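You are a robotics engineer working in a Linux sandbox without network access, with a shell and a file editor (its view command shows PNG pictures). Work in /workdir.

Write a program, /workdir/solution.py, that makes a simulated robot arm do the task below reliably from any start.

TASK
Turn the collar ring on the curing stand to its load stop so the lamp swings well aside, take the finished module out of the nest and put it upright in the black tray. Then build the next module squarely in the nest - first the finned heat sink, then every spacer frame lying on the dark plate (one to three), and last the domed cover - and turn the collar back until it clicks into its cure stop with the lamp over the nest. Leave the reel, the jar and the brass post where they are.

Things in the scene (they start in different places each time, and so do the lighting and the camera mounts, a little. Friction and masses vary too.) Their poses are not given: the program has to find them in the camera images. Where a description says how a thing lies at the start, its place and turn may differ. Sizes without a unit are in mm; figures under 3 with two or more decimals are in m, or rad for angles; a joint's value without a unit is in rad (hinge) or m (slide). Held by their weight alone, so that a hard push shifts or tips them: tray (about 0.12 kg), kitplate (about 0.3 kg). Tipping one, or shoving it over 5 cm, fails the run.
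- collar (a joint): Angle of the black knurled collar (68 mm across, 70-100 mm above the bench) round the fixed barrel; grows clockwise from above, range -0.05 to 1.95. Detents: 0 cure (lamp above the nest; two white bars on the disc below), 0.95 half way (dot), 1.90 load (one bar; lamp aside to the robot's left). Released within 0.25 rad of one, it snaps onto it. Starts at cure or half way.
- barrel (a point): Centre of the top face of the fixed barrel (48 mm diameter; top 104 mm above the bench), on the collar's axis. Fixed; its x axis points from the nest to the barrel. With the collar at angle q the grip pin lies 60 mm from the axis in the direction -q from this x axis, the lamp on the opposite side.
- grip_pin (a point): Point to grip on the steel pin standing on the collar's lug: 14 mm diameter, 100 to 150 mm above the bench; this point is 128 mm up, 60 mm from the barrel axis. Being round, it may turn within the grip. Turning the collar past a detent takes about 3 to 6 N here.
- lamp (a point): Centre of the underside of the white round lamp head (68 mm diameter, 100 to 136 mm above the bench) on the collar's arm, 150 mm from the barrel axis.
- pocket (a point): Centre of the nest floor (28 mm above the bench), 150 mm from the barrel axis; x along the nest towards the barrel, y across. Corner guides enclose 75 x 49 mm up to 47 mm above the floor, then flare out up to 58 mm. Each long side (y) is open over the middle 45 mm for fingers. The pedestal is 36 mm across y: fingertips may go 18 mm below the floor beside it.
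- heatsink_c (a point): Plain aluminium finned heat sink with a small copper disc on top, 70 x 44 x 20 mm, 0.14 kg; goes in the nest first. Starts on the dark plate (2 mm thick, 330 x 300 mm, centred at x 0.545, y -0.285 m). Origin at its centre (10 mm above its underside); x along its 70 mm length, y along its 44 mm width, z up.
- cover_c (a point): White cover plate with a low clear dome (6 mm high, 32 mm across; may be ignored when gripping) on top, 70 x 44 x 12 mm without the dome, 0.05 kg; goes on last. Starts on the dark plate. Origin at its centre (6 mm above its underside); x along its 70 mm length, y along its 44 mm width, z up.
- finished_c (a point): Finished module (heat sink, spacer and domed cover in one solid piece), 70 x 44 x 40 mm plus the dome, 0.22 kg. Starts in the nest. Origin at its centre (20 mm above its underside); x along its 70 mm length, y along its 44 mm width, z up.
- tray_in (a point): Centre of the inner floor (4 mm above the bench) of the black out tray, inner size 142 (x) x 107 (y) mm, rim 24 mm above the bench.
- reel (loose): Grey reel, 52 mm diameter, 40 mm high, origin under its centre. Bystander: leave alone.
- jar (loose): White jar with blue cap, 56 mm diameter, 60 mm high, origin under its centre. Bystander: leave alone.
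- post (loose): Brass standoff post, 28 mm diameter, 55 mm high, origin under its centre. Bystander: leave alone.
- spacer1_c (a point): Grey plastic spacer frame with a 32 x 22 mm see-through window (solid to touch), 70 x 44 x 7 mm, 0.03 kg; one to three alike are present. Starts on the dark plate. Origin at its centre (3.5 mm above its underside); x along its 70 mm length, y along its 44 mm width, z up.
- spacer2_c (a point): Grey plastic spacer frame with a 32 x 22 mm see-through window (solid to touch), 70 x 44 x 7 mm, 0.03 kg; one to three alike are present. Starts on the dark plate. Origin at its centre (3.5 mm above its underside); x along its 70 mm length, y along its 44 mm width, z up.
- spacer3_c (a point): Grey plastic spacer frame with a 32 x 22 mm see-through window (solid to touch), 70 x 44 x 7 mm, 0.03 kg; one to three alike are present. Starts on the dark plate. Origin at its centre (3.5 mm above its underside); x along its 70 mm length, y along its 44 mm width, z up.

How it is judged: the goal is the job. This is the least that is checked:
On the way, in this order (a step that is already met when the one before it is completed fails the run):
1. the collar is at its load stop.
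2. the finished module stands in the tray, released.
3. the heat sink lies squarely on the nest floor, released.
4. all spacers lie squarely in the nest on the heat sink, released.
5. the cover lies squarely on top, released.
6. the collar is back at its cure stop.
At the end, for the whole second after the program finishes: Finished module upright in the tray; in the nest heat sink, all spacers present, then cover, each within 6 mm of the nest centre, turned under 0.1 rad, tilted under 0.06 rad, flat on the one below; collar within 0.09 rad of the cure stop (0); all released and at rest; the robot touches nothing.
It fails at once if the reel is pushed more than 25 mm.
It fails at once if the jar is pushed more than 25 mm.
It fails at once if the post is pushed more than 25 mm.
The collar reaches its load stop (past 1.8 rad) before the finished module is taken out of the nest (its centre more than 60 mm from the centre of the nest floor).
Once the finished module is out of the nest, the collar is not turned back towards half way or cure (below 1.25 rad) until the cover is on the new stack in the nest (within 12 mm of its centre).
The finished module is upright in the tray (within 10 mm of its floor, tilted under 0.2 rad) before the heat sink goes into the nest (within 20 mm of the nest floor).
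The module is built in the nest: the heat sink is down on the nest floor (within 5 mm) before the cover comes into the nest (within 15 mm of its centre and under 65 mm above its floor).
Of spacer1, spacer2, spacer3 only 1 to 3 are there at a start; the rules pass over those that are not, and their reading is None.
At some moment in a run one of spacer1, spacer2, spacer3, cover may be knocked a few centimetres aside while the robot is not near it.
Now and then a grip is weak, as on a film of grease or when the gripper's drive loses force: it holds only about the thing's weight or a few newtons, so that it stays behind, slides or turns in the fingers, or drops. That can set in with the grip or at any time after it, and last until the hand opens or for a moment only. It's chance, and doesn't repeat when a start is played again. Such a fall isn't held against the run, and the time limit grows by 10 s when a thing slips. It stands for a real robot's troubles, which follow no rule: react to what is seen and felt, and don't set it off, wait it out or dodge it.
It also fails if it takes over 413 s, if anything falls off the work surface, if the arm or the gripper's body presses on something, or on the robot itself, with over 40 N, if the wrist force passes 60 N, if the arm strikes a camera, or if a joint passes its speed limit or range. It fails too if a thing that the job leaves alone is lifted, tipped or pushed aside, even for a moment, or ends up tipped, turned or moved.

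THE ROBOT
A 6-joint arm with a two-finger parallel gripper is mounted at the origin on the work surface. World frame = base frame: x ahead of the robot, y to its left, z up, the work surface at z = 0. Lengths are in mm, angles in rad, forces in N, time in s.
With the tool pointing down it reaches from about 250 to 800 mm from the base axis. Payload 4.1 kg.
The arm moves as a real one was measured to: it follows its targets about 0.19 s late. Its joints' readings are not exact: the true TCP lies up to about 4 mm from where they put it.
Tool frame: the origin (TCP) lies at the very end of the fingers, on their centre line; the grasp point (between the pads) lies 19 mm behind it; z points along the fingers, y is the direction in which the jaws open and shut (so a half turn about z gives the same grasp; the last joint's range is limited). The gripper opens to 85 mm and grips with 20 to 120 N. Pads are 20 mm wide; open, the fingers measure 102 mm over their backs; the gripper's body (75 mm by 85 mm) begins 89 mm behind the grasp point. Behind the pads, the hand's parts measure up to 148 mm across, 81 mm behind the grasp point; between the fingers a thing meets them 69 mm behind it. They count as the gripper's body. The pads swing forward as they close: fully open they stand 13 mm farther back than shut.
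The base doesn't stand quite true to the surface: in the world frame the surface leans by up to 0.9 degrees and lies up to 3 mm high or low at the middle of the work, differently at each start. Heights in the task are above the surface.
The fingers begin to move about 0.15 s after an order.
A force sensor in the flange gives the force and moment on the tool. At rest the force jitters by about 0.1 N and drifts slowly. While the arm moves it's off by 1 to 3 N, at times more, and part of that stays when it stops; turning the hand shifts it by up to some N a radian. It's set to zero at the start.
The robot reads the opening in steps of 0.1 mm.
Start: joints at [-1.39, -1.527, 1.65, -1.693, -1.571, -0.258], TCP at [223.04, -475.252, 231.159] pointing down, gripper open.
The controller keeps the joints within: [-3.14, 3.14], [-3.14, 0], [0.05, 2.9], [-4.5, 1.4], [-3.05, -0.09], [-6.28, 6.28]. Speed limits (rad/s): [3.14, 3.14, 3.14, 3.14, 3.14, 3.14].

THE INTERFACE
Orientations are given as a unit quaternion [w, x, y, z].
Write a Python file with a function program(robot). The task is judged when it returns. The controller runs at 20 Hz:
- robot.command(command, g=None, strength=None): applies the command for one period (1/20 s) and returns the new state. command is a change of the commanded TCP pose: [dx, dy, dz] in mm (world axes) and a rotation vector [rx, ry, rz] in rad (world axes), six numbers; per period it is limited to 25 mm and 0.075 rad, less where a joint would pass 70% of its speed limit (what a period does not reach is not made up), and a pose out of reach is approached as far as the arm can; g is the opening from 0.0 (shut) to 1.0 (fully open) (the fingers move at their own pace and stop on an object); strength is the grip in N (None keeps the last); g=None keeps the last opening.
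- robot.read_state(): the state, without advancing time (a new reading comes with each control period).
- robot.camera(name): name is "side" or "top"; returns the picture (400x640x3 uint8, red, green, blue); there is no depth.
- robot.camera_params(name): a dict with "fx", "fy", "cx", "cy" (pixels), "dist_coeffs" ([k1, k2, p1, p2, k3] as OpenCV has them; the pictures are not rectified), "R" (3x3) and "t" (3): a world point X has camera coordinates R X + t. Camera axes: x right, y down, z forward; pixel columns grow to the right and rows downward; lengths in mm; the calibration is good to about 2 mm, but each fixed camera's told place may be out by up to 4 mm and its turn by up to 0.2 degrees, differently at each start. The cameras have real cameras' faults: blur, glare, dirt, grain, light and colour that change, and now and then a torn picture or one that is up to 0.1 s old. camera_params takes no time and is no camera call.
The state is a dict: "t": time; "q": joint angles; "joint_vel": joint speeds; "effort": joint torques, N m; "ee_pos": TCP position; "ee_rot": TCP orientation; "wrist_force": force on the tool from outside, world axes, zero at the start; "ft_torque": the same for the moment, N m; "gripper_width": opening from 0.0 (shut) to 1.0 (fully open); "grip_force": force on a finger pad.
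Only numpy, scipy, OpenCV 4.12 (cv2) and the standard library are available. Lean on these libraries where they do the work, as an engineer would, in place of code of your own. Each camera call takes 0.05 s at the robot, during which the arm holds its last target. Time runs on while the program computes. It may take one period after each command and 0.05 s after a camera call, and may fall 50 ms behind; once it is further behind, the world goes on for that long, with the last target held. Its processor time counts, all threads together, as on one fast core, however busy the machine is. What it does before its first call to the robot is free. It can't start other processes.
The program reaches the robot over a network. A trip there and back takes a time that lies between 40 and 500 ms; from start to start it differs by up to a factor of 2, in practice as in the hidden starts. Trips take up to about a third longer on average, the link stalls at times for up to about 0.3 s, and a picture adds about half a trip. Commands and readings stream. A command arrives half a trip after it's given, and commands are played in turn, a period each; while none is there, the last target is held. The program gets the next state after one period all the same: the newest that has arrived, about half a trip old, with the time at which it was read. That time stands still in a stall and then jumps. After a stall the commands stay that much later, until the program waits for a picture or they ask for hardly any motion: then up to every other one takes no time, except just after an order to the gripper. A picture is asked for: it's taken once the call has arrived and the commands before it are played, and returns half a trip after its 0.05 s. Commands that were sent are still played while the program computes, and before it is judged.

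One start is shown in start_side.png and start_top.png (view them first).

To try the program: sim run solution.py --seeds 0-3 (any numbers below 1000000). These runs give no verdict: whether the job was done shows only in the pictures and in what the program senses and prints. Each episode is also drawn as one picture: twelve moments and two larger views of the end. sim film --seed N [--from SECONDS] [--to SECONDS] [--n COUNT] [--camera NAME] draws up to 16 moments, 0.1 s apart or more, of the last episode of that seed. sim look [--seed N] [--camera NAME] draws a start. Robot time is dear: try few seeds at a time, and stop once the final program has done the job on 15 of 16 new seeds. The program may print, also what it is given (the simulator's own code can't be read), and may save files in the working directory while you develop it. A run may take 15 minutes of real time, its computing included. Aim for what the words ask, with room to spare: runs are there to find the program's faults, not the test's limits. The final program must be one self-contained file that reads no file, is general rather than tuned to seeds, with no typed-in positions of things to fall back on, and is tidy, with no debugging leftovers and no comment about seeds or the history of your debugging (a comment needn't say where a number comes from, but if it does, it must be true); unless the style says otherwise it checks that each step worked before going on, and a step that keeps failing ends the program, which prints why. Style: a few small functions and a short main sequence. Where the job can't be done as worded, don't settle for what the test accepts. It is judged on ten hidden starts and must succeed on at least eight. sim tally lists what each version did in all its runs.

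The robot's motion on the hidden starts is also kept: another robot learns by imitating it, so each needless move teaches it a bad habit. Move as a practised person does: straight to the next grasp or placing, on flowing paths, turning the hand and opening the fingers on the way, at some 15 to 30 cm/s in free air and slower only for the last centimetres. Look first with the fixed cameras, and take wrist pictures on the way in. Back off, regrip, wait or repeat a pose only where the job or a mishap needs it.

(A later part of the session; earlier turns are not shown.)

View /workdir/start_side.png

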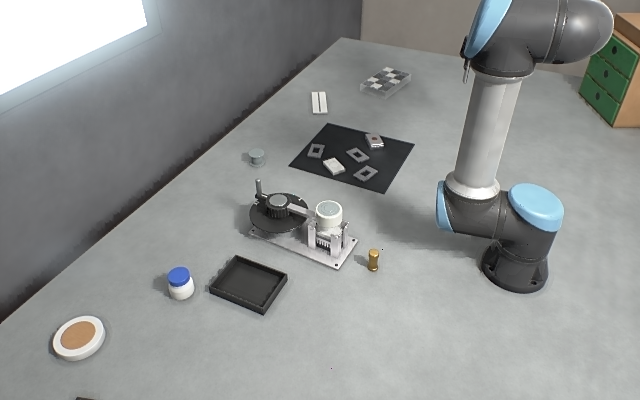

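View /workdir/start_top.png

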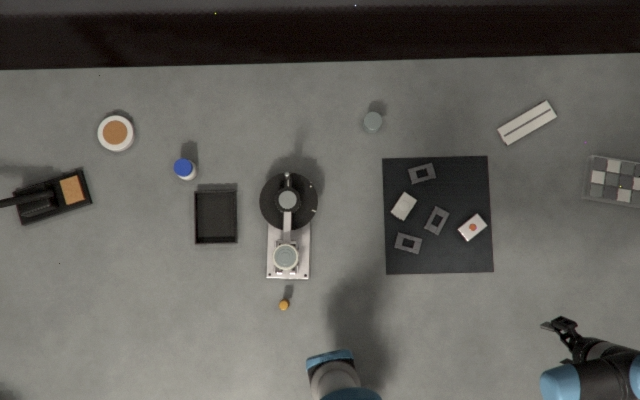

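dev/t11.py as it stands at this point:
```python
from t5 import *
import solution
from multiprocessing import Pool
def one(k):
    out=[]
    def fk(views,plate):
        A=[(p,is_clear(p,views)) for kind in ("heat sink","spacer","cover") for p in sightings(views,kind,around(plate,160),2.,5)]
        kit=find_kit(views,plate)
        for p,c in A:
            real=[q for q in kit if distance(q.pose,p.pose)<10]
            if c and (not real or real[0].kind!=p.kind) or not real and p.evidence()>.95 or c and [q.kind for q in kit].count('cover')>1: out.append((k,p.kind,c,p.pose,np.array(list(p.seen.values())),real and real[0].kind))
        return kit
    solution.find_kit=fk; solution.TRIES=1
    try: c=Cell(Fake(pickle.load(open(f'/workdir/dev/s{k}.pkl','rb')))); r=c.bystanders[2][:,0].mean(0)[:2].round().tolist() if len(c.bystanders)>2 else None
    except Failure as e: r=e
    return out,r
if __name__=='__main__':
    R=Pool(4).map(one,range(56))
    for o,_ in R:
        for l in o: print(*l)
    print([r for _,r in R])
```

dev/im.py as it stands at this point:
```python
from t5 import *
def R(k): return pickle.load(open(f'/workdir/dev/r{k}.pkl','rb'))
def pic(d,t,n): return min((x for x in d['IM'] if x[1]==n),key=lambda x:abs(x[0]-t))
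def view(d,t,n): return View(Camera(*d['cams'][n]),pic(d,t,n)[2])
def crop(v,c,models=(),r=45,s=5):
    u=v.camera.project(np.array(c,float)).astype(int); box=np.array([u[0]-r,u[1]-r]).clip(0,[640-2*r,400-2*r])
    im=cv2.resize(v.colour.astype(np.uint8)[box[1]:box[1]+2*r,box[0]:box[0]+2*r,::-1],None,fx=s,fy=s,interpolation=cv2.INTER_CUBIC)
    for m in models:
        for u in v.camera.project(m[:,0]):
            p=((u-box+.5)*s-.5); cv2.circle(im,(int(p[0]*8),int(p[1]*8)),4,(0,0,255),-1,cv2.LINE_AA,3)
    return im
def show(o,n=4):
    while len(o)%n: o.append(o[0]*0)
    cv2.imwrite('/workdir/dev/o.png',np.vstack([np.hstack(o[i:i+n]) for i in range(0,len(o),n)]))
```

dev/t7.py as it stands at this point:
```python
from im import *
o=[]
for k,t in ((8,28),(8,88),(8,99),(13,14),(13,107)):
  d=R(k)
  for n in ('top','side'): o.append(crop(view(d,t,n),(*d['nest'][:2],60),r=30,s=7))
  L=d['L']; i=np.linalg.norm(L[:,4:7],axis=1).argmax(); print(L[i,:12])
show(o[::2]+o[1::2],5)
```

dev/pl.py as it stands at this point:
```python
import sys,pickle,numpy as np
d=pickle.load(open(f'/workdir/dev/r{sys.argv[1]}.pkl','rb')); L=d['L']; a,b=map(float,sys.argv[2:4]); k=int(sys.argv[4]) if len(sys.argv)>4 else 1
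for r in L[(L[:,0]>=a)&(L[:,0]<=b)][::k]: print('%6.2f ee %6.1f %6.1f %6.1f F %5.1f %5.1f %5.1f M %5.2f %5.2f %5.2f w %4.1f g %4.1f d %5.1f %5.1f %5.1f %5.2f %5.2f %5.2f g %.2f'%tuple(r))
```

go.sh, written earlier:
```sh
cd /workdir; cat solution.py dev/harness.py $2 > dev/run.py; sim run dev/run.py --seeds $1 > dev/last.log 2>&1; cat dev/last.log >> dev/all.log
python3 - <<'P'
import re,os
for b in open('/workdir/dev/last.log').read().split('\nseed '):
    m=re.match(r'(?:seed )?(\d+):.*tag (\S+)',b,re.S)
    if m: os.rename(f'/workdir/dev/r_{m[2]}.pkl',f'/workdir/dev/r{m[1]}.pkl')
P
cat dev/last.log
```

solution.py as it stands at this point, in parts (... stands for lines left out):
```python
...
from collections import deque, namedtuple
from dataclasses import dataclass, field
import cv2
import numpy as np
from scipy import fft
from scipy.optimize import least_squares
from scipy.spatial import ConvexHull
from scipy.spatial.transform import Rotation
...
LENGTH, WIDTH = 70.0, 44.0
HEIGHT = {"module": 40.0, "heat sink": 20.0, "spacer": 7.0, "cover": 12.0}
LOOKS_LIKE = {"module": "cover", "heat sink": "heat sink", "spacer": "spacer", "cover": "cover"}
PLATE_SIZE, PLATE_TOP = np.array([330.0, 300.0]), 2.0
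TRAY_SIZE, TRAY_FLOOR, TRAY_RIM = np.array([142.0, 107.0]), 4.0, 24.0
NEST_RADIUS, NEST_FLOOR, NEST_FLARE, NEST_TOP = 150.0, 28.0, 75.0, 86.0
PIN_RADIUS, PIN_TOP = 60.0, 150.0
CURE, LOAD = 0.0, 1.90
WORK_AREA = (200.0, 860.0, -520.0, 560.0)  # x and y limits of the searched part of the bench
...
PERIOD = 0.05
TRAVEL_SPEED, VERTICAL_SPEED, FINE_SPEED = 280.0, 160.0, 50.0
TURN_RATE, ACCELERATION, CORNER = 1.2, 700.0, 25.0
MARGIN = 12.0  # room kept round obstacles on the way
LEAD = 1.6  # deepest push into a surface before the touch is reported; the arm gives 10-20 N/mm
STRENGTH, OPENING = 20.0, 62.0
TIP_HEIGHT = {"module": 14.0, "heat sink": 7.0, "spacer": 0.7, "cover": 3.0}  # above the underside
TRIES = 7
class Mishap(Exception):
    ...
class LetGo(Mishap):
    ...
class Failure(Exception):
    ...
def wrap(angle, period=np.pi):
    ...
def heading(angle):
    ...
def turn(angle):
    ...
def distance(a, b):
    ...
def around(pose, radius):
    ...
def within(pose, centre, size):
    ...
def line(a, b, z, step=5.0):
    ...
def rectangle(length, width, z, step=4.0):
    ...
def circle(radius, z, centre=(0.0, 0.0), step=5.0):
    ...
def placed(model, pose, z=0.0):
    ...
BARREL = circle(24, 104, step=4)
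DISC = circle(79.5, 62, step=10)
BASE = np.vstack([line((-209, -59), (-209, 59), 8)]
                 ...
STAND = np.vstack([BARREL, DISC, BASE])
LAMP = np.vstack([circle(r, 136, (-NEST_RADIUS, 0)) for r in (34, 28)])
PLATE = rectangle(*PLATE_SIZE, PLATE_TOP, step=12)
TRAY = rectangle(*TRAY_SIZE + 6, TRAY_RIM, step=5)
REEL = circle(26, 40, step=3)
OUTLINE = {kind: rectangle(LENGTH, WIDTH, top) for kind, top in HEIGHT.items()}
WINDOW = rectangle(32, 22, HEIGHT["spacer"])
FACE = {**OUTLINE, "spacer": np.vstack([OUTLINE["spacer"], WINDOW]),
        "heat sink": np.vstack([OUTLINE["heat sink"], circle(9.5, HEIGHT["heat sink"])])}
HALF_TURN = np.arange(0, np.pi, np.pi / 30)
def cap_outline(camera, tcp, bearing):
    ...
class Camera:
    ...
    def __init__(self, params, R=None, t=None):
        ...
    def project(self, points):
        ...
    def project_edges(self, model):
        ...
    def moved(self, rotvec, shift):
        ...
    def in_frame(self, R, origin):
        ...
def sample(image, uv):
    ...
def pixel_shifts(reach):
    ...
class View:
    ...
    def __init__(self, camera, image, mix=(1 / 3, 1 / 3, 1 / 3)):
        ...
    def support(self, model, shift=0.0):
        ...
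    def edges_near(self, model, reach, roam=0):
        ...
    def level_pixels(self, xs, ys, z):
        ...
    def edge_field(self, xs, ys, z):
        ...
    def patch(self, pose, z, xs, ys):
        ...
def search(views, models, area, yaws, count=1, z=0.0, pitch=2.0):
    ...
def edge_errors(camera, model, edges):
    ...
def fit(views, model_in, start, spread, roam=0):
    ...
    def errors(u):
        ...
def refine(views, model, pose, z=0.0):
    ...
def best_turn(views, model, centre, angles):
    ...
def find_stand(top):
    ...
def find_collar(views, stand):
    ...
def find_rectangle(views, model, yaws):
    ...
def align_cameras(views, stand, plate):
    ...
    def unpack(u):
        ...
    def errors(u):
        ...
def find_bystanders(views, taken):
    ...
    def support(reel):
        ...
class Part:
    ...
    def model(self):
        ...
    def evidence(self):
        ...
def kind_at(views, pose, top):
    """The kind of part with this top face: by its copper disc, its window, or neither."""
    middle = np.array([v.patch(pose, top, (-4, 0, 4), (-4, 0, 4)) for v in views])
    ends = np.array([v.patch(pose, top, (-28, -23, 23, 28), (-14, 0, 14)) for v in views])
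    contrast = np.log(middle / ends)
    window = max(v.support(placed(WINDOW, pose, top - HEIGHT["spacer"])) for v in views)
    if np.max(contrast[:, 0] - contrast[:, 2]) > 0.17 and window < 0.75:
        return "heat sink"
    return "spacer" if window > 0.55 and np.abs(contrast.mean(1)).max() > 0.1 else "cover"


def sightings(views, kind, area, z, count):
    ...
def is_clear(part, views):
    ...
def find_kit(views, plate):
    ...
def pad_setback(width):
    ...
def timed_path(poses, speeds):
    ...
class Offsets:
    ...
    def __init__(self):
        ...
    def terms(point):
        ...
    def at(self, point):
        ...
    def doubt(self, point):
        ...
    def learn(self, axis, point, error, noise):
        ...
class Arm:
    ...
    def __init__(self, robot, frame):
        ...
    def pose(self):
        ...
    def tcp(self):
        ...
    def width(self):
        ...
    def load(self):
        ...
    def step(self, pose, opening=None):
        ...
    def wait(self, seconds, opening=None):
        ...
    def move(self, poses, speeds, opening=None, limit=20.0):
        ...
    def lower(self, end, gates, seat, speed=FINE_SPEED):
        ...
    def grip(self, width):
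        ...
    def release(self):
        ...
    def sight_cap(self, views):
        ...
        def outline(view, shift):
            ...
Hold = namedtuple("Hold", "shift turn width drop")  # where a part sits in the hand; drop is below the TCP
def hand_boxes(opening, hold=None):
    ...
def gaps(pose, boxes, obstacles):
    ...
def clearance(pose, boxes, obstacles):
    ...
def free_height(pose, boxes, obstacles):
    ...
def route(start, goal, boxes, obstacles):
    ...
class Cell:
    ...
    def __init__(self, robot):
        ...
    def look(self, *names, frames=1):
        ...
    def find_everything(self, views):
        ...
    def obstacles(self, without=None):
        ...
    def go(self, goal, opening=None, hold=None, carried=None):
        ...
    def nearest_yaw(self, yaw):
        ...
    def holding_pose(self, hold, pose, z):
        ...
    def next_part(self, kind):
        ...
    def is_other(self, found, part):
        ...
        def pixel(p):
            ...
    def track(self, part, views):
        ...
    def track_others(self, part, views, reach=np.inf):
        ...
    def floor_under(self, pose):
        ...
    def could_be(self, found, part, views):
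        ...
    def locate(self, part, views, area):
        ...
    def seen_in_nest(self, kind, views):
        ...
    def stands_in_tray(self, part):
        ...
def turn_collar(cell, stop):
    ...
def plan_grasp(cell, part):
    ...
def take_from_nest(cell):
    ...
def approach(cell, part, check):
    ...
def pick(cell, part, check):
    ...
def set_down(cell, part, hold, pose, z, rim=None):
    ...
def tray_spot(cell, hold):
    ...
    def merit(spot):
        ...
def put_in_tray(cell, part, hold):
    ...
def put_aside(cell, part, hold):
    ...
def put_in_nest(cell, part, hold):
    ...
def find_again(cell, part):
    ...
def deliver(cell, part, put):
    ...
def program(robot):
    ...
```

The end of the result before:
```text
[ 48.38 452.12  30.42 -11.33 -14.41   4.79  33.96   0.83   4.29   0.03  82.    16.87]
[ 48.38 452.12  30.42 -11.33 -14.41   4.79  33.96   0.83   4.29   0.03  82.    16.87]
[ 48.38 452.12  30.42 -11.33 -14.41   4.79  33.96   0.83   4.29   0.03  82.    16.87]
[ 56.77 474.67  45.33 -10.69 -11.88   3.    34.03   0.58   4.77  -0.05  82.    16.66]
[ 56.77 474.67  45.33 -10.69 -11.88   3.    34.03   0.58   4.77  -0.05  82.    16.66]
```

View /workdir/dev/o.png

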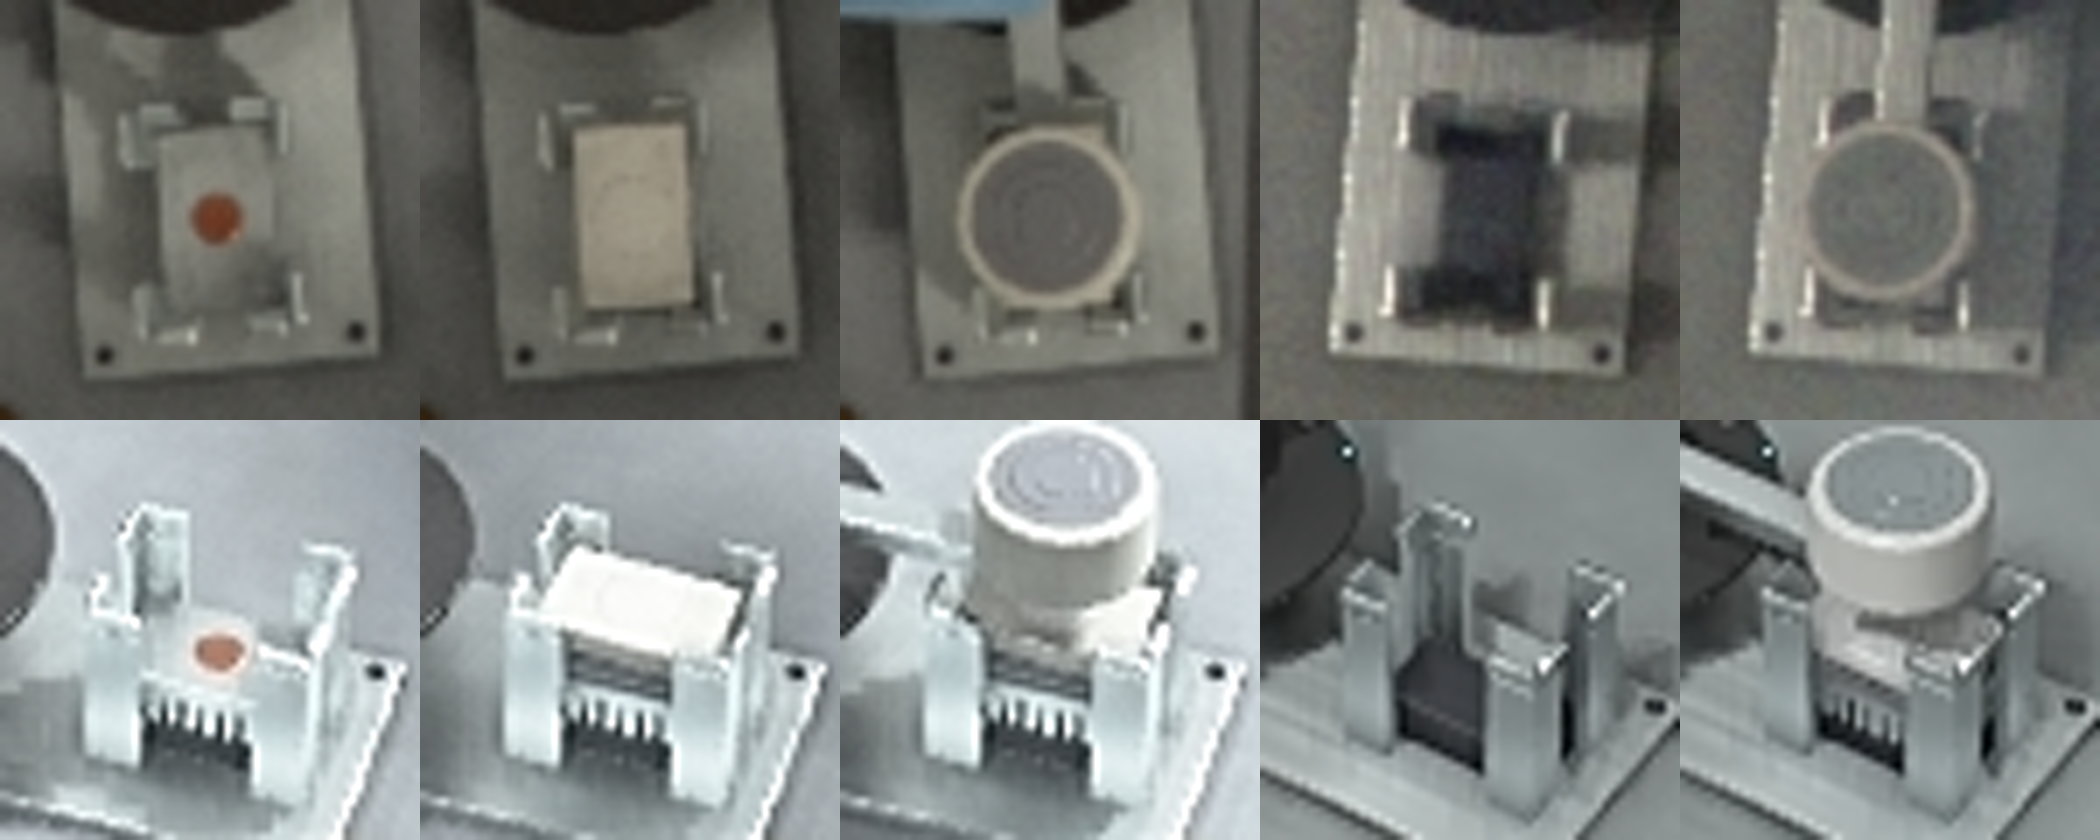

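```bash
cd /workdir; python3 - <<'E'
s=open('solution.py').read()
def rep(a,b):
    global s
    assert s.count(a)==1,(s.count(a),a); s=s.replace(a,b)
rep('''    return "spacer" if window > 0.55 and np.abs(contrast.mean(1)).max() > 0.1 else "cover"
''','''    if window > 0.55 and np.abs(contrast.mean(1)).max() > 0.1:
        return "spacer"
    return "cover" if any(e.mean() > 0.8 * np.median(v.colour[::9, ::9]) for v, e in zip(views, ends)) else None
''')
rep("by its copper disc, its window, or neither.","by its copper disc, its window or its whiteness.")
open('solution.py','w').write(s)
E
cd dev; OMP_NUM_THREADS=1 python3 t11.py | grep -v False | tr ']' '\n' | grep -i fail
(cat drop.py; echo "_plan={'spacer':[2],'cover':[20]}") > d1.py
bash go.sh 5 dev/d1.py | grep -v learn
cat > t7.py <<'E'
from im import *
o=[]; d=R(5); print([(round(x[0],1),x[1]) for x in d['IM']])
T=[x[0] for x in d['IM'] if x[1]=='top' and x[3]['ee_pos'][2]>165 and x[0]>5][:4]
for n in ('top','side'):
  for t in T: o.append(crop(view(d,t,n),(*d['nest'][:2],60),r=35,s=6))
show(o,len(T))
E
python3 t7.py
```

View /workdir/dev/o.png

```text
seed 5: ran (141.72 s, 13.68 s of it while the program computed)
  peaks (forces smoothed over 0.04 s; joint_speed as a share of its limit): {'wrist_N': 41.01, 'joint_speed': 0.41}
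  printed:
      1.4 find_everything None ['heat sink', 'spacer', 'cover'] q 0.96
      9.5 grip w 42.7 f 22.7 load [-0.3 -1.   6.3] dur 0.7
     13.9 lower end 9.5 gates [43.1 43.1 21. ] -> 17.1  dur 2.4 lat 2.4 Fz 7.5
     13.9 set_down module err 1.4 
     19.1 lower end 6.7 gates [0.4] -> None  dur 0.1 lat 0.0 Fz -0.2
     19.9 grip w 42.3 f 22.6 load [0.2 0.1 4. ] dur 0.6
     25.5 lower end 27.5 gates [105.1  47.1  36.9] -> 32.0  dur 3.8 lat 1.7 Fz 7.5
     25.5 set_down heat sink err -0.7 
     31.8 lower end -12.5 gates [0.9] -> -3.8  dur 2.1 lat 2.4 Fz 9.0
     32.7 grip w 42.2 f 21.2 load [ 0.8 -0.4  1.9] dur 0.6
    DROP spacer 2
    spacer: it slipped out of the fingers
     39.4 seen_in_nest False
     40.6 locate False Part(kind='spacer', pose=array([ 517.9, -378.1,    1.2]), z=2.0, seen={'top': np.float64(0.9645032629632886), 'side': np.float64(0.8736287028170292)})
     44.1 seen_in_nest False
     45.5 locate False Part(kind='spacer', pose=array([ 517.9, -378.1,    1.2]), z=2.0, seen={'top': np.float64(0.9645032629632886), 'side': np.float64(0.8736287028170292)})
     48.8 seen_in_nest False
     51.9 locate True Part(kind='spacer', pose=array([540. , 263.4,   3.1]), z=16.0, seen={'top': np.float64(0.4396933994362567), 'side': np.float64(0.19327814037860705)})
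     61.9 lower end -4.8 gates [15.2 15.2 10.2] -> None  dur 5.9 lat 0.2 Fz 1.3
    spacer: the fingertips did not come down beside it
     65.8 track cover ['top', 'side'] 1.0 [ 630.3 -176.6    3.1] [ 647.7 -214.9    3.1]
     65.8 seen_in_nest False
     66.6 locate True Part(kind='spacer', pose=array([542.6, 262.8,   3.1]), z=24.0, seen={'top': np.float64(0.4195698526563176), 'side': np.float64(0.012007555030547973)})
     75.3 lower end 3.2 gates [23.2 23.2 18.2] -> None  dur 5.7 lat 0.3 Fz 1.4
    spacer: the fingertips did not come down beside it
     79.2 seen_in_nest False
     80.1 locate False Part(kind='spacer', pose=array([542.6, 262.8,   3.1]), z=24.0, seen={'top': np.float64(0.4195698526563176), 'side': np.float64(0.012007555030547973)})
     83.4 seen_in_nest False
     84.4 locate True Part(kind='spacer', pose=array([542. , 262.8,   3.1]), z=24.0, seen={'top': np.float64(0.44630017870236305), 'side': np.float64(0.011002731842962027)})
     93.0 lower end 3.2 gates [23.2 23.2 18.2] -> None  dur 5.7 lat 0.3 Fz 1.1
    spacer: the fingertips did not come down beside it
     96.9 seen_in_nest False
     98.0 locate True Part(kind='spacer', pose=array([541.9, 262.8,   3.1]), z=24.0, seen={'top': np.float64(0.4265994622333304), 'side': np.float64(0.024500944781485196)})
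    106.6 lower end 3.2 gates [23.2 23.2 18.2] -> None  dur 5.5 lat 0.3 Fz 1.4
    spacer: the fingertips did not come down beside it
    110.6 seen_in_nest False
    111.8 locate True Part(kind='spacer', pose=array([542.3, 262.9,  -0.1]), z=24.0, seen={'top': np.float64(0.42521697483291454), 'side': np.float64(0.02287907864227136)})
    120.3 lower end 3.2 gates [23.2 23.2 18.2] -> None  dur 5.6 lat 0.2 Fz 1.1
    spacer: the fingertips did not come down beside it
    124.3 seen_in_nest False
    125.5 locate True Part(kind='spacer', pose=array([542.3, 262.9,   3.1]), z=24.0, seen={'top': np.float64(0.43147924765512247), 'side': np.float64(0.007383332335380693)})
    134.4 lower end 3.2 gates [23.2 23.2 18.2] -> None  dur 5.9 lat 0.3 Fz 1.3
    spacer: the fingertips did not come down beside it
    138.2 seen_in_nest False
    139.5 locate True Part(kind='spacer', pose=array([541.9, 262.9,  -0.1]), z=24.0, seen={'top': np.float64(0.41919805511027197), 'side': np.float64(0.022516236669729947)})
    stopped: the spacer is not in place after 7 tries
    139.5 tag 39.541
    module off [ 0.3  0.6 -0. ]
seed 5 drawn, picture: /workdir/pics/film_75_5.png
1 run
[(0.5, 'top'), (0.9, 'side'), (6.2, 'top'), (6.7, 'side'), (14.4, 'top'), (17.9, 'side'), (18.3, 'top'), (26.1, 'top'), (29.0, 'side'), (39.0, 'top'), (39.4, 'side'), (41.1, 'top'), (41.5, 'top'), (41.9, 'top'), (42.2, 'top'), (42.7, 'side'), (43.2, 'side'), (43.6, 'side'), (44.1, 'side'), (45.9, 'top'), (46.3, 'top'), (46.7, 'top'), (47.1, 'top'), (47.5, 'side'), (48.0, 'side'), (48.4, 'side'), (48.8, 'side'), (65.4, 'top'), (65.8, 'side'), (78.7, 'top'), (79.2, 'side'), (80.5, 'top'), (80.9, 'top'), (81.3, 'top'), (81.7, 'top'), (82.1, 'side'), (82.5, 'side'), (83.0, 'side'), (83.4, 'side'), (96.5, 'top'), (96.9, 'side'), (110.2, 'top'), (110.6, 'side'), (123.8, 'top'), (124.3, 'side'), (137.8, 'top'), (138.2, 'side'), (139.9, 'top'), (140.3, 'side')]
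```

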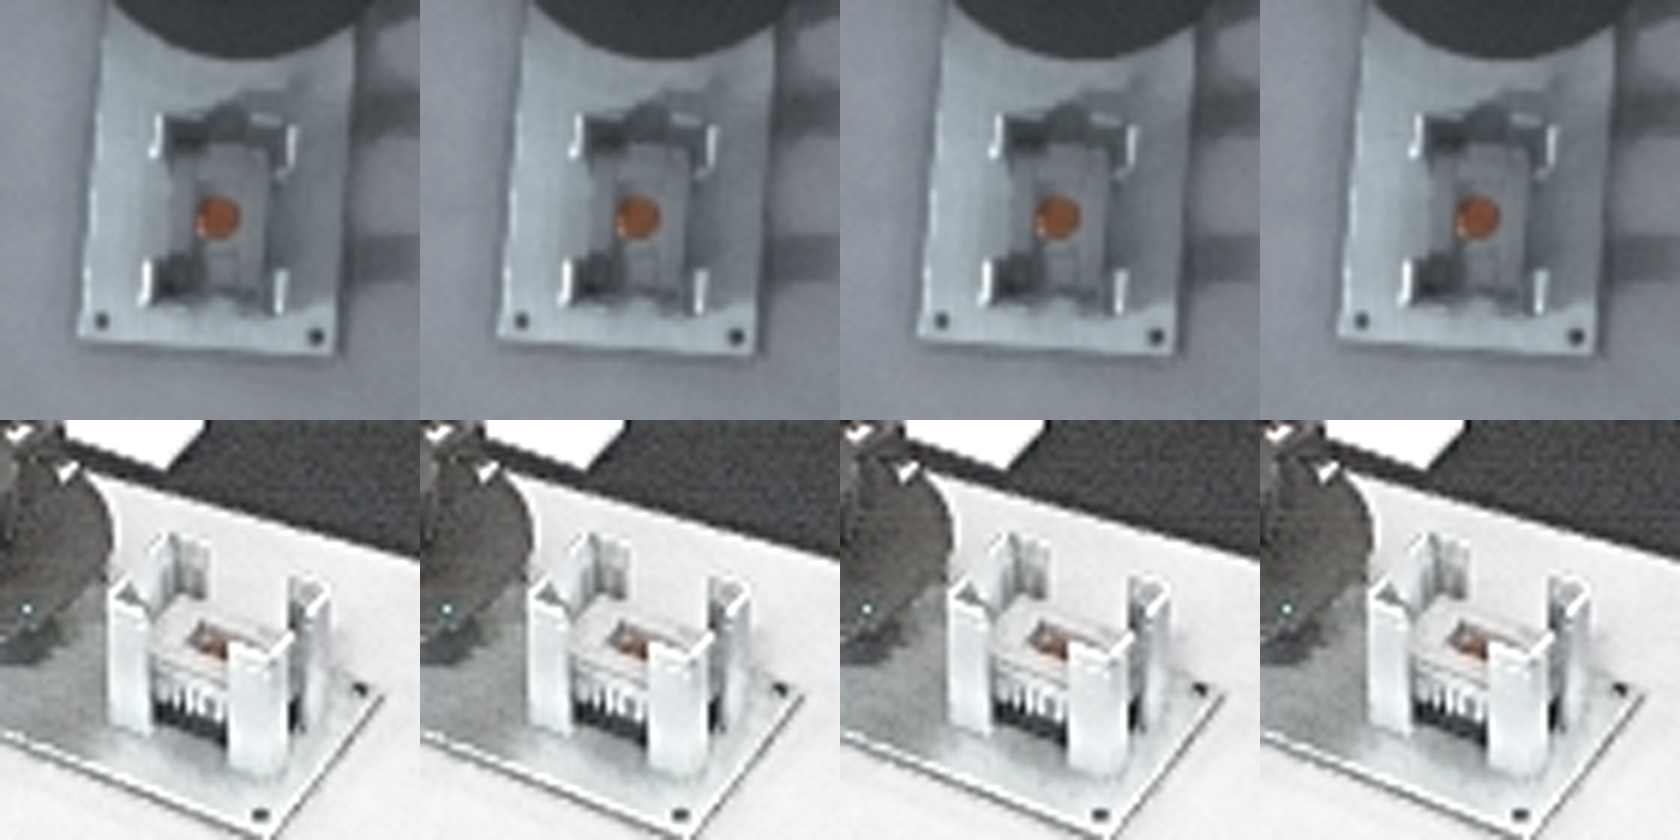

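```bash
cd /workdir/dev; python3 - <<'E'
import pickle,numpy as np
L=pickle.load(open('r5.pkl','rb'))['L']; F=np.linalg.norm(L[:,4:7],axis=1); print(L[np.argsort(-F)[:6],:12].round(1))
E
python3 pl.py 5 31.5 32.9;  sed -n '/^def pick/,$p' ../solution.py
```

```text
[[ 6.240e+01  5.386e+02  2.623e+02  1.200e+00 -1.220e+01 -8.000e+00
   4.370e+01 -1.100e+00  3.600e+00  5.000e-01  6.290e+01  2.330e+01]
 [ 6.250e+01  5.388e+02  2.625e+02  2.100e+00 -9.900e+00 -8.600e+00
   4.190e+01 -1.000e+00  4.200e+00  5.000e-01  5.910e+01  2.060e+01]
 [ 9.500e+00  4.845e+02  2.180e+01  4.110e+01 -4.500e+00 -2.000e-01
   2.910e+01  4.000e-01  2.000e+00 -0.000e+00  4.300e+01  1.830e+01]
 [ 6.260e+01  5.386e+02  2.625e+02  2.500e+00 -6.300e+00 -5.400e+00
   2.540e+01 -5.000e-01  2.400e+00  3.000e-01  5.820e+01  1.260e+01]
 [ 6.240e+01  5.378e+02  2.621e+02 -3.000e-01  3.400e+00 -6.700e+00
   1.810e+01 -1.000e+00 -1.400e+00  1.000e-01  6.880e+01  9.000e+00]
 [ 3.200e+01  5.163e+02 -3.796e+02 -8.200e+00 -8.000e-01  2.600e+00
   1.650e+01  1.100e+00  1.100e+00 -0.000e+00  6.210e+01  7.900e+00]]
 31.62 ee  515.9 -379.2   -8.0 F   0.7   0.2   3.1 M  0.22  0.11 -0.04 w 61.9 g  1.7 d  -0.0   0.0  -0.1  0.00  0.00  0.00 g 0.73
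 31.66 ee  516.0 -379.3   -8.1 F   0.8   0.4   4.7 M  0.32  0.21 -0.04 w 61.9 g  2.4 d  -0.0   0.0  -0.3  0.00  0.00  0.00 g 0.73
 31.71 ee  516.0 -379.3   -8.1 F   0.6   1.0   6.7 M  0.43  0.33 -0.00 w 61.9 g  3.3 d  -0.0   0.0  -0.0  0.00  0.00  0.00 g 0.73
 31.76 ee  516.1 -379.4   -8.1 F   0.1   0.8   9.0 M  0.57  0.47  0.02 w 61.9 g  4.3 d   0.0  -0.0   1.6  0.00  0.00  0.00 g 0.73
 31.81 ee  516.1 -379.4   -8.1 F  -0.1   1.5  10.3 M  0.66  0.63  0.04 w 61.9 g  5.1 d  -0.0  -0.0   0.7  0.00  0.00  0.00 g 0.73
 31.82 ee  516.1 -379.4   -8.2 F   0.1   1.4  10.8 M  0.70  0.63  0.02 w 61.9 g  5.2 d   0.0  -0.0   1.8  0.00  0.00  0.00 g 0.73
 31.84 ee  516.2 -379.4   -8.2 F   0.1   1.4  11.7 M  0.72  0.67  0.06 w 61.9 g  5.5 d   0.0  -0.0   1.8  0.00  0.00  0.00 g 0.73
 31.89 ee  516.2 -379.5   -8.2 F  -0.2   1.3  12.3 M  0.80  0.78  0.04 w 61.9 g  6.0 d   0.0  -0.0   0.7  0.00  0.00  0.00 g 0.73
 32.02 ee  516.3 -379.6   -8.2 F  -0.8   2.6  16.5 M  1.07  1.07 -0.01 w 62.1 g  7.9 d  -0.0  -0.0  -0.0  0.00  0.00  0.00 g 0.73
 32.07 ee  516.3 -379.6   -8.2 F  -0.1   1.5  13.0 M  0.78  0.82 -0.03 w 62.1 g  6.3 d  -0.0  -0.0  -0.0  0.00  0.00  0.00 g 0.73
 32.10 ee  516.2 -379.5   -8.1 F   1.3  -0.8   7.5 M  0.24  0.27 -0.07 w 61.9 g  3.7 d  -0.0  -0.0  -0.0  0.00  0.00  0.00 g 0.73
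 32.13 ee  516.2 -379.5   -8.0 F   2.4  -2.1   2.6 M -0.28 -0.26 -0.04 w 61.9 g  1.1 d  -0.0  -0.0  -0.0  0.00  0.00  0.00 g 0.35
 32.18 ee  516.0 -379.3   -7.8 F   1.4  -0.7  -0.2 M -0.07 -0.13 -0.06 w 61.9 g  0.0 d  -0.0  -0.0  -0.0  0.00  0.00  0.00 g 0.35
 32.26 ee  515.9 -379.2   -6.5 F   2.4  -0.5  -0.3 M -0.05 -0.13 -0.05 w 61.9 g  0.0 d  -0.0  -0.0  -0.0  0.00  0.00  0.00 g 0.35
 32.28 ee  515.9 -379.2   -5.9 F   2.8  -1.0  -0.3 M -0.09 -0.11 -0.07 w 61.9 g  0.0 d  -0.0  -0.0  -0.0  0.00  0.00  0.00 g 0.35
 32.31 ee  515.9 -379.3   -5.4 F   2.3  -0.2  -0.1 M -0.07 -0.11 -0.05 w 61.9 g  0.0 d  -0.0  -0.0  -0.0  0.00  0.00  0.00 g 0.35
 32.36 ee  515.9 -379.3   -4.6 F   2.1  -0.8  -0.1 M -0.08 -0.14 -0.06 w 61.9 g  0.0 d  -0.0  -0.0  -0.0  0.00  0.00  0.00 g 0.35
 32.46 ee  515.9 -379.3   -3.7 F   2.1  -0.6   0.2 M -0.07 -0.13 -0.04 w 61.9 g  0.0 d  -0.0  -0.0  -0.0  0.00  0.00  0.00 g 0.35
 32.49 ee  515.9 -379.3   -3.6 F   1.8  -0.8   0.4 M -0.08 -0.11 -0.05 w 61.9 g  0.0 d  -0.0  -0.0  -0.0  0.00  0.00  0.00 g 0.35
 32.54 ee  515.9 -379.3   -3.4 F   2.1  -0.9   0.3 M -0.09 -0.15 -0.07 w 60.6 g  0.0 d  -0.0  -0.0  -0.0  0.00  0.00  0.00 g 0.35
 32.60 ee  515.9 -379.3   -3.3 F   1.8  -0.9   0.2 M -0.08 -0.14 -0.05 w 52.3 g  0.0 d  -0.0  -0.0  -0.0  0.00  0.00  0.00 g 0.35
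 32.65 ee  515.9 -379.3   -3.3 F   1.7  -0.9   0.1 M -0.07 -0.14 -0.06 w 44.9 g  0.0 d  -0.0  -0.0  -0.0  0.00  0.00  0.00 g 0.35
 32.72 ee  516.1 -379.4   -3.0 F   2.2  -0.8   1.9 M -0.12 -0.22 -0.05 w 42.2 g 21.2 d  -0.0  -0.0  -0.0  0.00  0.00  0.00 g 0.35
 32.74 ee  516.1 -379.5   -3.0 F   2.6  -0.5   2.5 M -0.08 -0.21 -0.05 w 42.2 g 21.2 d  -0.0  -0.0   0.8  0.00  0.00  0.00 g 0.35
 32.78 ee  516.1 -379.4   -3.0 F   2.6  -0.9   2.3 M -0.11 -0.22 -0.06 w 42.2 g 21.2 d   0.0  -0.0   2.5  0.00  0.00  0.00 g 0.35
 32.83 ee  516.1 -379.5   -3.0 F   2.6  -0.9   2.2 M -0.12 -0.22 -0.06 w 42.2 g 21.2 d   0.0  -0.1   4.2  0.00  0.00  0.00 g 0.35
 32.90 ee  516.1 -379.5   -3.0 F   2.5  -0.8   2.0 M -0.14 -0.23 -0.06 w 42.2 g 21.2 d   0.0  -0.1   5.9  0.00  0.00  0.00 g 0.35
def pick(cell, part, check):
    """Grip a part; thin ones are gripped just above where the fingertips touch down."""
    if part.pose is cell.nest:
        return take_from_nest(cell)
    arm = cell.arm
    pose, opening, hold, sure = approach(cell, part, check)
    ground, doubt = part.z - pad_setback(opening), arm.offsets.doubt(pose)
    on_plate, by_touch = part.z == PLATE_TOP, TIP_HEIGHT[part.kind] < 2
    gates = [ground + doubt + (0 if on_plate else 7)]
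    if not (sure and on_plate):
        gates += [ground + doubt + HEIGHT[part.kind], ground + HEIGHT[part.kind]]
    arm.move([np.r_[pose[:2], max(pose[2], *gates), pose[3]]], [VERTICAL_SPEED / 2])
    touch = arm.lower(ground - doubt - 3 if by_touch else pose[2], gates, seat=np.inf)
    if touch is None and by_touch or touch is not None and touch > ground + (doubt + 1 if on_plate else 12):
        raise Mishap("the fingertips did not come down beside it")
    if touch is not None:
        pose[2] = touch + pad_setback(opening) - pad_setback(hold.width - 2) + TIP_HEIGHT["spacer"]
        arm.move([np.r_[arm.pose[:2], pose[2:]]], [FINE_SPEED], limit=np.inf)
        if on_plate and within(pose, cell.plate, PLATE_SIZE - 50):
            arm.offsets.learn(2, pose, touch - ground, 0.4)
        hold = hold._replace(drop=TIP_HEIGHT["spacer"] - pad_setback(hold.width - 2))
    arm.wait(0.15)
    arm.grip(hold.width)
    return hold


def set_down(cell, part, hold, pose, z, rim=None):
    """Carry a part to a pose and lower it till it touches; returns how far above z that was.

    The hand makes sure of the part before the fingertips pass the height its top would have
    if it had fallen onto the rim or onto its place.
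    """
    arm, goal = cell.arm, cell.holding_pose(hold, pose, z)
    doubt = arm.offsets.doubt(goal)
    gates = [level + HEIGHT[part.kind] - pad_setback(hold.width - 14) for level in (rim or z, z)] + [goal[2] + doubt]
    cell.go(np.r_[goal[:2], max(gates) - LEAD, goal[3]], hold=hold, carried=part)
    touch = arm.lower(goal[2] - doubt - 1, gates, seat=goal[2] + doubt)
    part.pose, part.z = pose.copy(), z
    return -np.inf if touch is None else touch - goal[2]


def tray_spot(cell, hold):
    """The place in the tray, as near its middle as may be, where the hand clears lamp and rim."""
    obstacles, boxes = cell.obstacles(cell.module), hand_boxes(hold.width + 14, hold)
    spots = [(cell.tray + turn(cell.tray[2]) @ [x, y, a], np.hypot(x, y) / 20 + 2 * abs(a))
             for x in range(-28, 29, 7) for y in range(-14, 15, 7) for a in (0, -0.4, 0.4, np.pi / 2)]

    def merit(spot):
        return min(clearance(cell.holding_pose(hold, spot[0], TRAY_FLOOR - 4), boxes, obstacles), 14) - spot[1]
    return max(spots, key=merit)[0]


def put_in_tray(cell, part, hold):
    error = set_down(cell, part, hold, tray_spot(cell, hold), TRAY_FLOOR)
    cell.arm.release()
    cell.track_others(part, cell.look("top"))
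    if abs(error) > 5:
        raise Mishap("it did not touch down on the tray's floor as expected")


def put_aside(cell, part, hold):
    """Lay a held part on the nearest free place of the plate, to be gripped afresh."""
    obstacles, here = cell.obstacles(part), cell.arm.pose
    spots = [cell.plate[:2] + [x, y] for x in range(-120, 121, 15) for y in range(-105, 106, 15)]
    spot = max(spots, key=lambda s: min(np.hypot(*(obstacles[:, :2] - s).T).min(), 75) - distance(s, here) / 30)
    set_down(cell, part, hold, np.r_[spot, here[3] - hold.turn], PLATE_TOP, rim=LENGTH / 2)
    cell.arm.release()
    cell.arm.wait(0.2)


def put_in_nest(cell, part, hold):
    arm = cell.arm
    if hold.turn or abs(hold.shift) > 6:
        put_aside(cell, part, hold)
        raise LetGo("it was hemmed in and had to be moved")
    error = set_down(cell, part, hold, cell.nest, cell.seat, rim=NEST_TOP)
    if cell.seat + error > NEST_FLARE + 2:
        put_aside(cell, part, hold)
        raise LetGo("it caught on the nest's guides")
    arm.release()
    cell.track_others(part, cell.look("top"))
    if abs(error) > arm.offsets.doubt(cell.nest) + 1:
        raise Mishap("it did not touch down on the stack as expected")
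    if part.kind == "spacer" and not arm.faltered and error < 2:
        arm.offsets.learn(2, cell.nest, error, 0.6)


def find_again(cell, part):
    """Swing the arm out of the cameras' way and look for a part; returns whether it is in place."""
    arm, lost_at = cell.arm, cell.arm.tcp
    into_nest = distance(lost_at, cell.nest) < 8 and lost_at[2] < NEST_TOP
    bearing = min(np.arctan2(p[1], p[0]) for p in (part.pose, lost_at, cell.nest)) - 0.6
    cell.go(np.r_[480 * heading(max(bearing, -1.3)), 180.0, arm.pose[3]])
    for area, frames in ((around(lost_at, 180), 1), (around(lost_at, 180), 4), (WORK_AREA, 4)):
        views = cell.look(frames=frames)
        cell.track_others(part, views)
        in_nest = cell.seen_in_nest(part.kind, views)
        if not (in_nest and into_nest) and cell.locate(part, views, area):
            return part is cell.module and cell.stands_in_tray(part)
        if in_nest and (into_nest or frames > 1):
            part.pose, part.z = cell.nest, NEST_FLOOR
            return part is not cell.module
    raise Failure(f"the {part.kind} is nowhere to be seen lying the right way up")


def deliver(cell, part, put):
    """Take a part to its place, finding and gripping it again if that goes wrong."""
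    arm, just_found = cell.arm, False
    for _ in range(TRIES):
        try:
            return put(cell, part, pick(cell, part, check=not just_found))
        except Mishap as mishap:
            print(f"{part.kind}: {mishap}")
            close_by = isinstance(mishap, LetGo) and distance(arm.tcp, part.pose) < 60 and arm.tcp[2] < part.z + 70
        arm.release()
        arm.wait(0.2)
        just_found = not close_by
        if just_found and find_again(cell, part):
            return None
    raise Failure(f"the {part.kind} is not in place after {TRIES} tries")


def program(robot):
    try:
        cell = Cell(robot)
        turn_collar(cell, LOAD)
        deliver(cell, cell.module, put_in_tray)
        for kind in ("heat sink", "spacer", "cover"):
            while part := cell.next_part(kind):
                deliver(cell, part, put_in_nest)
                cell.loose.remove(part)
                cell.seat += HEIGHT[kind]
        turn_collar(cell, CURE)
        cell.arm.move([cell.arm.pose + [0, 0, 60, 0]], [VERTICAL_SPEED])
        cell.arm.wait(0.3)
        print("done")
    except (Failure, Mishap) as why:
        print(f"stopped: {why}")
```

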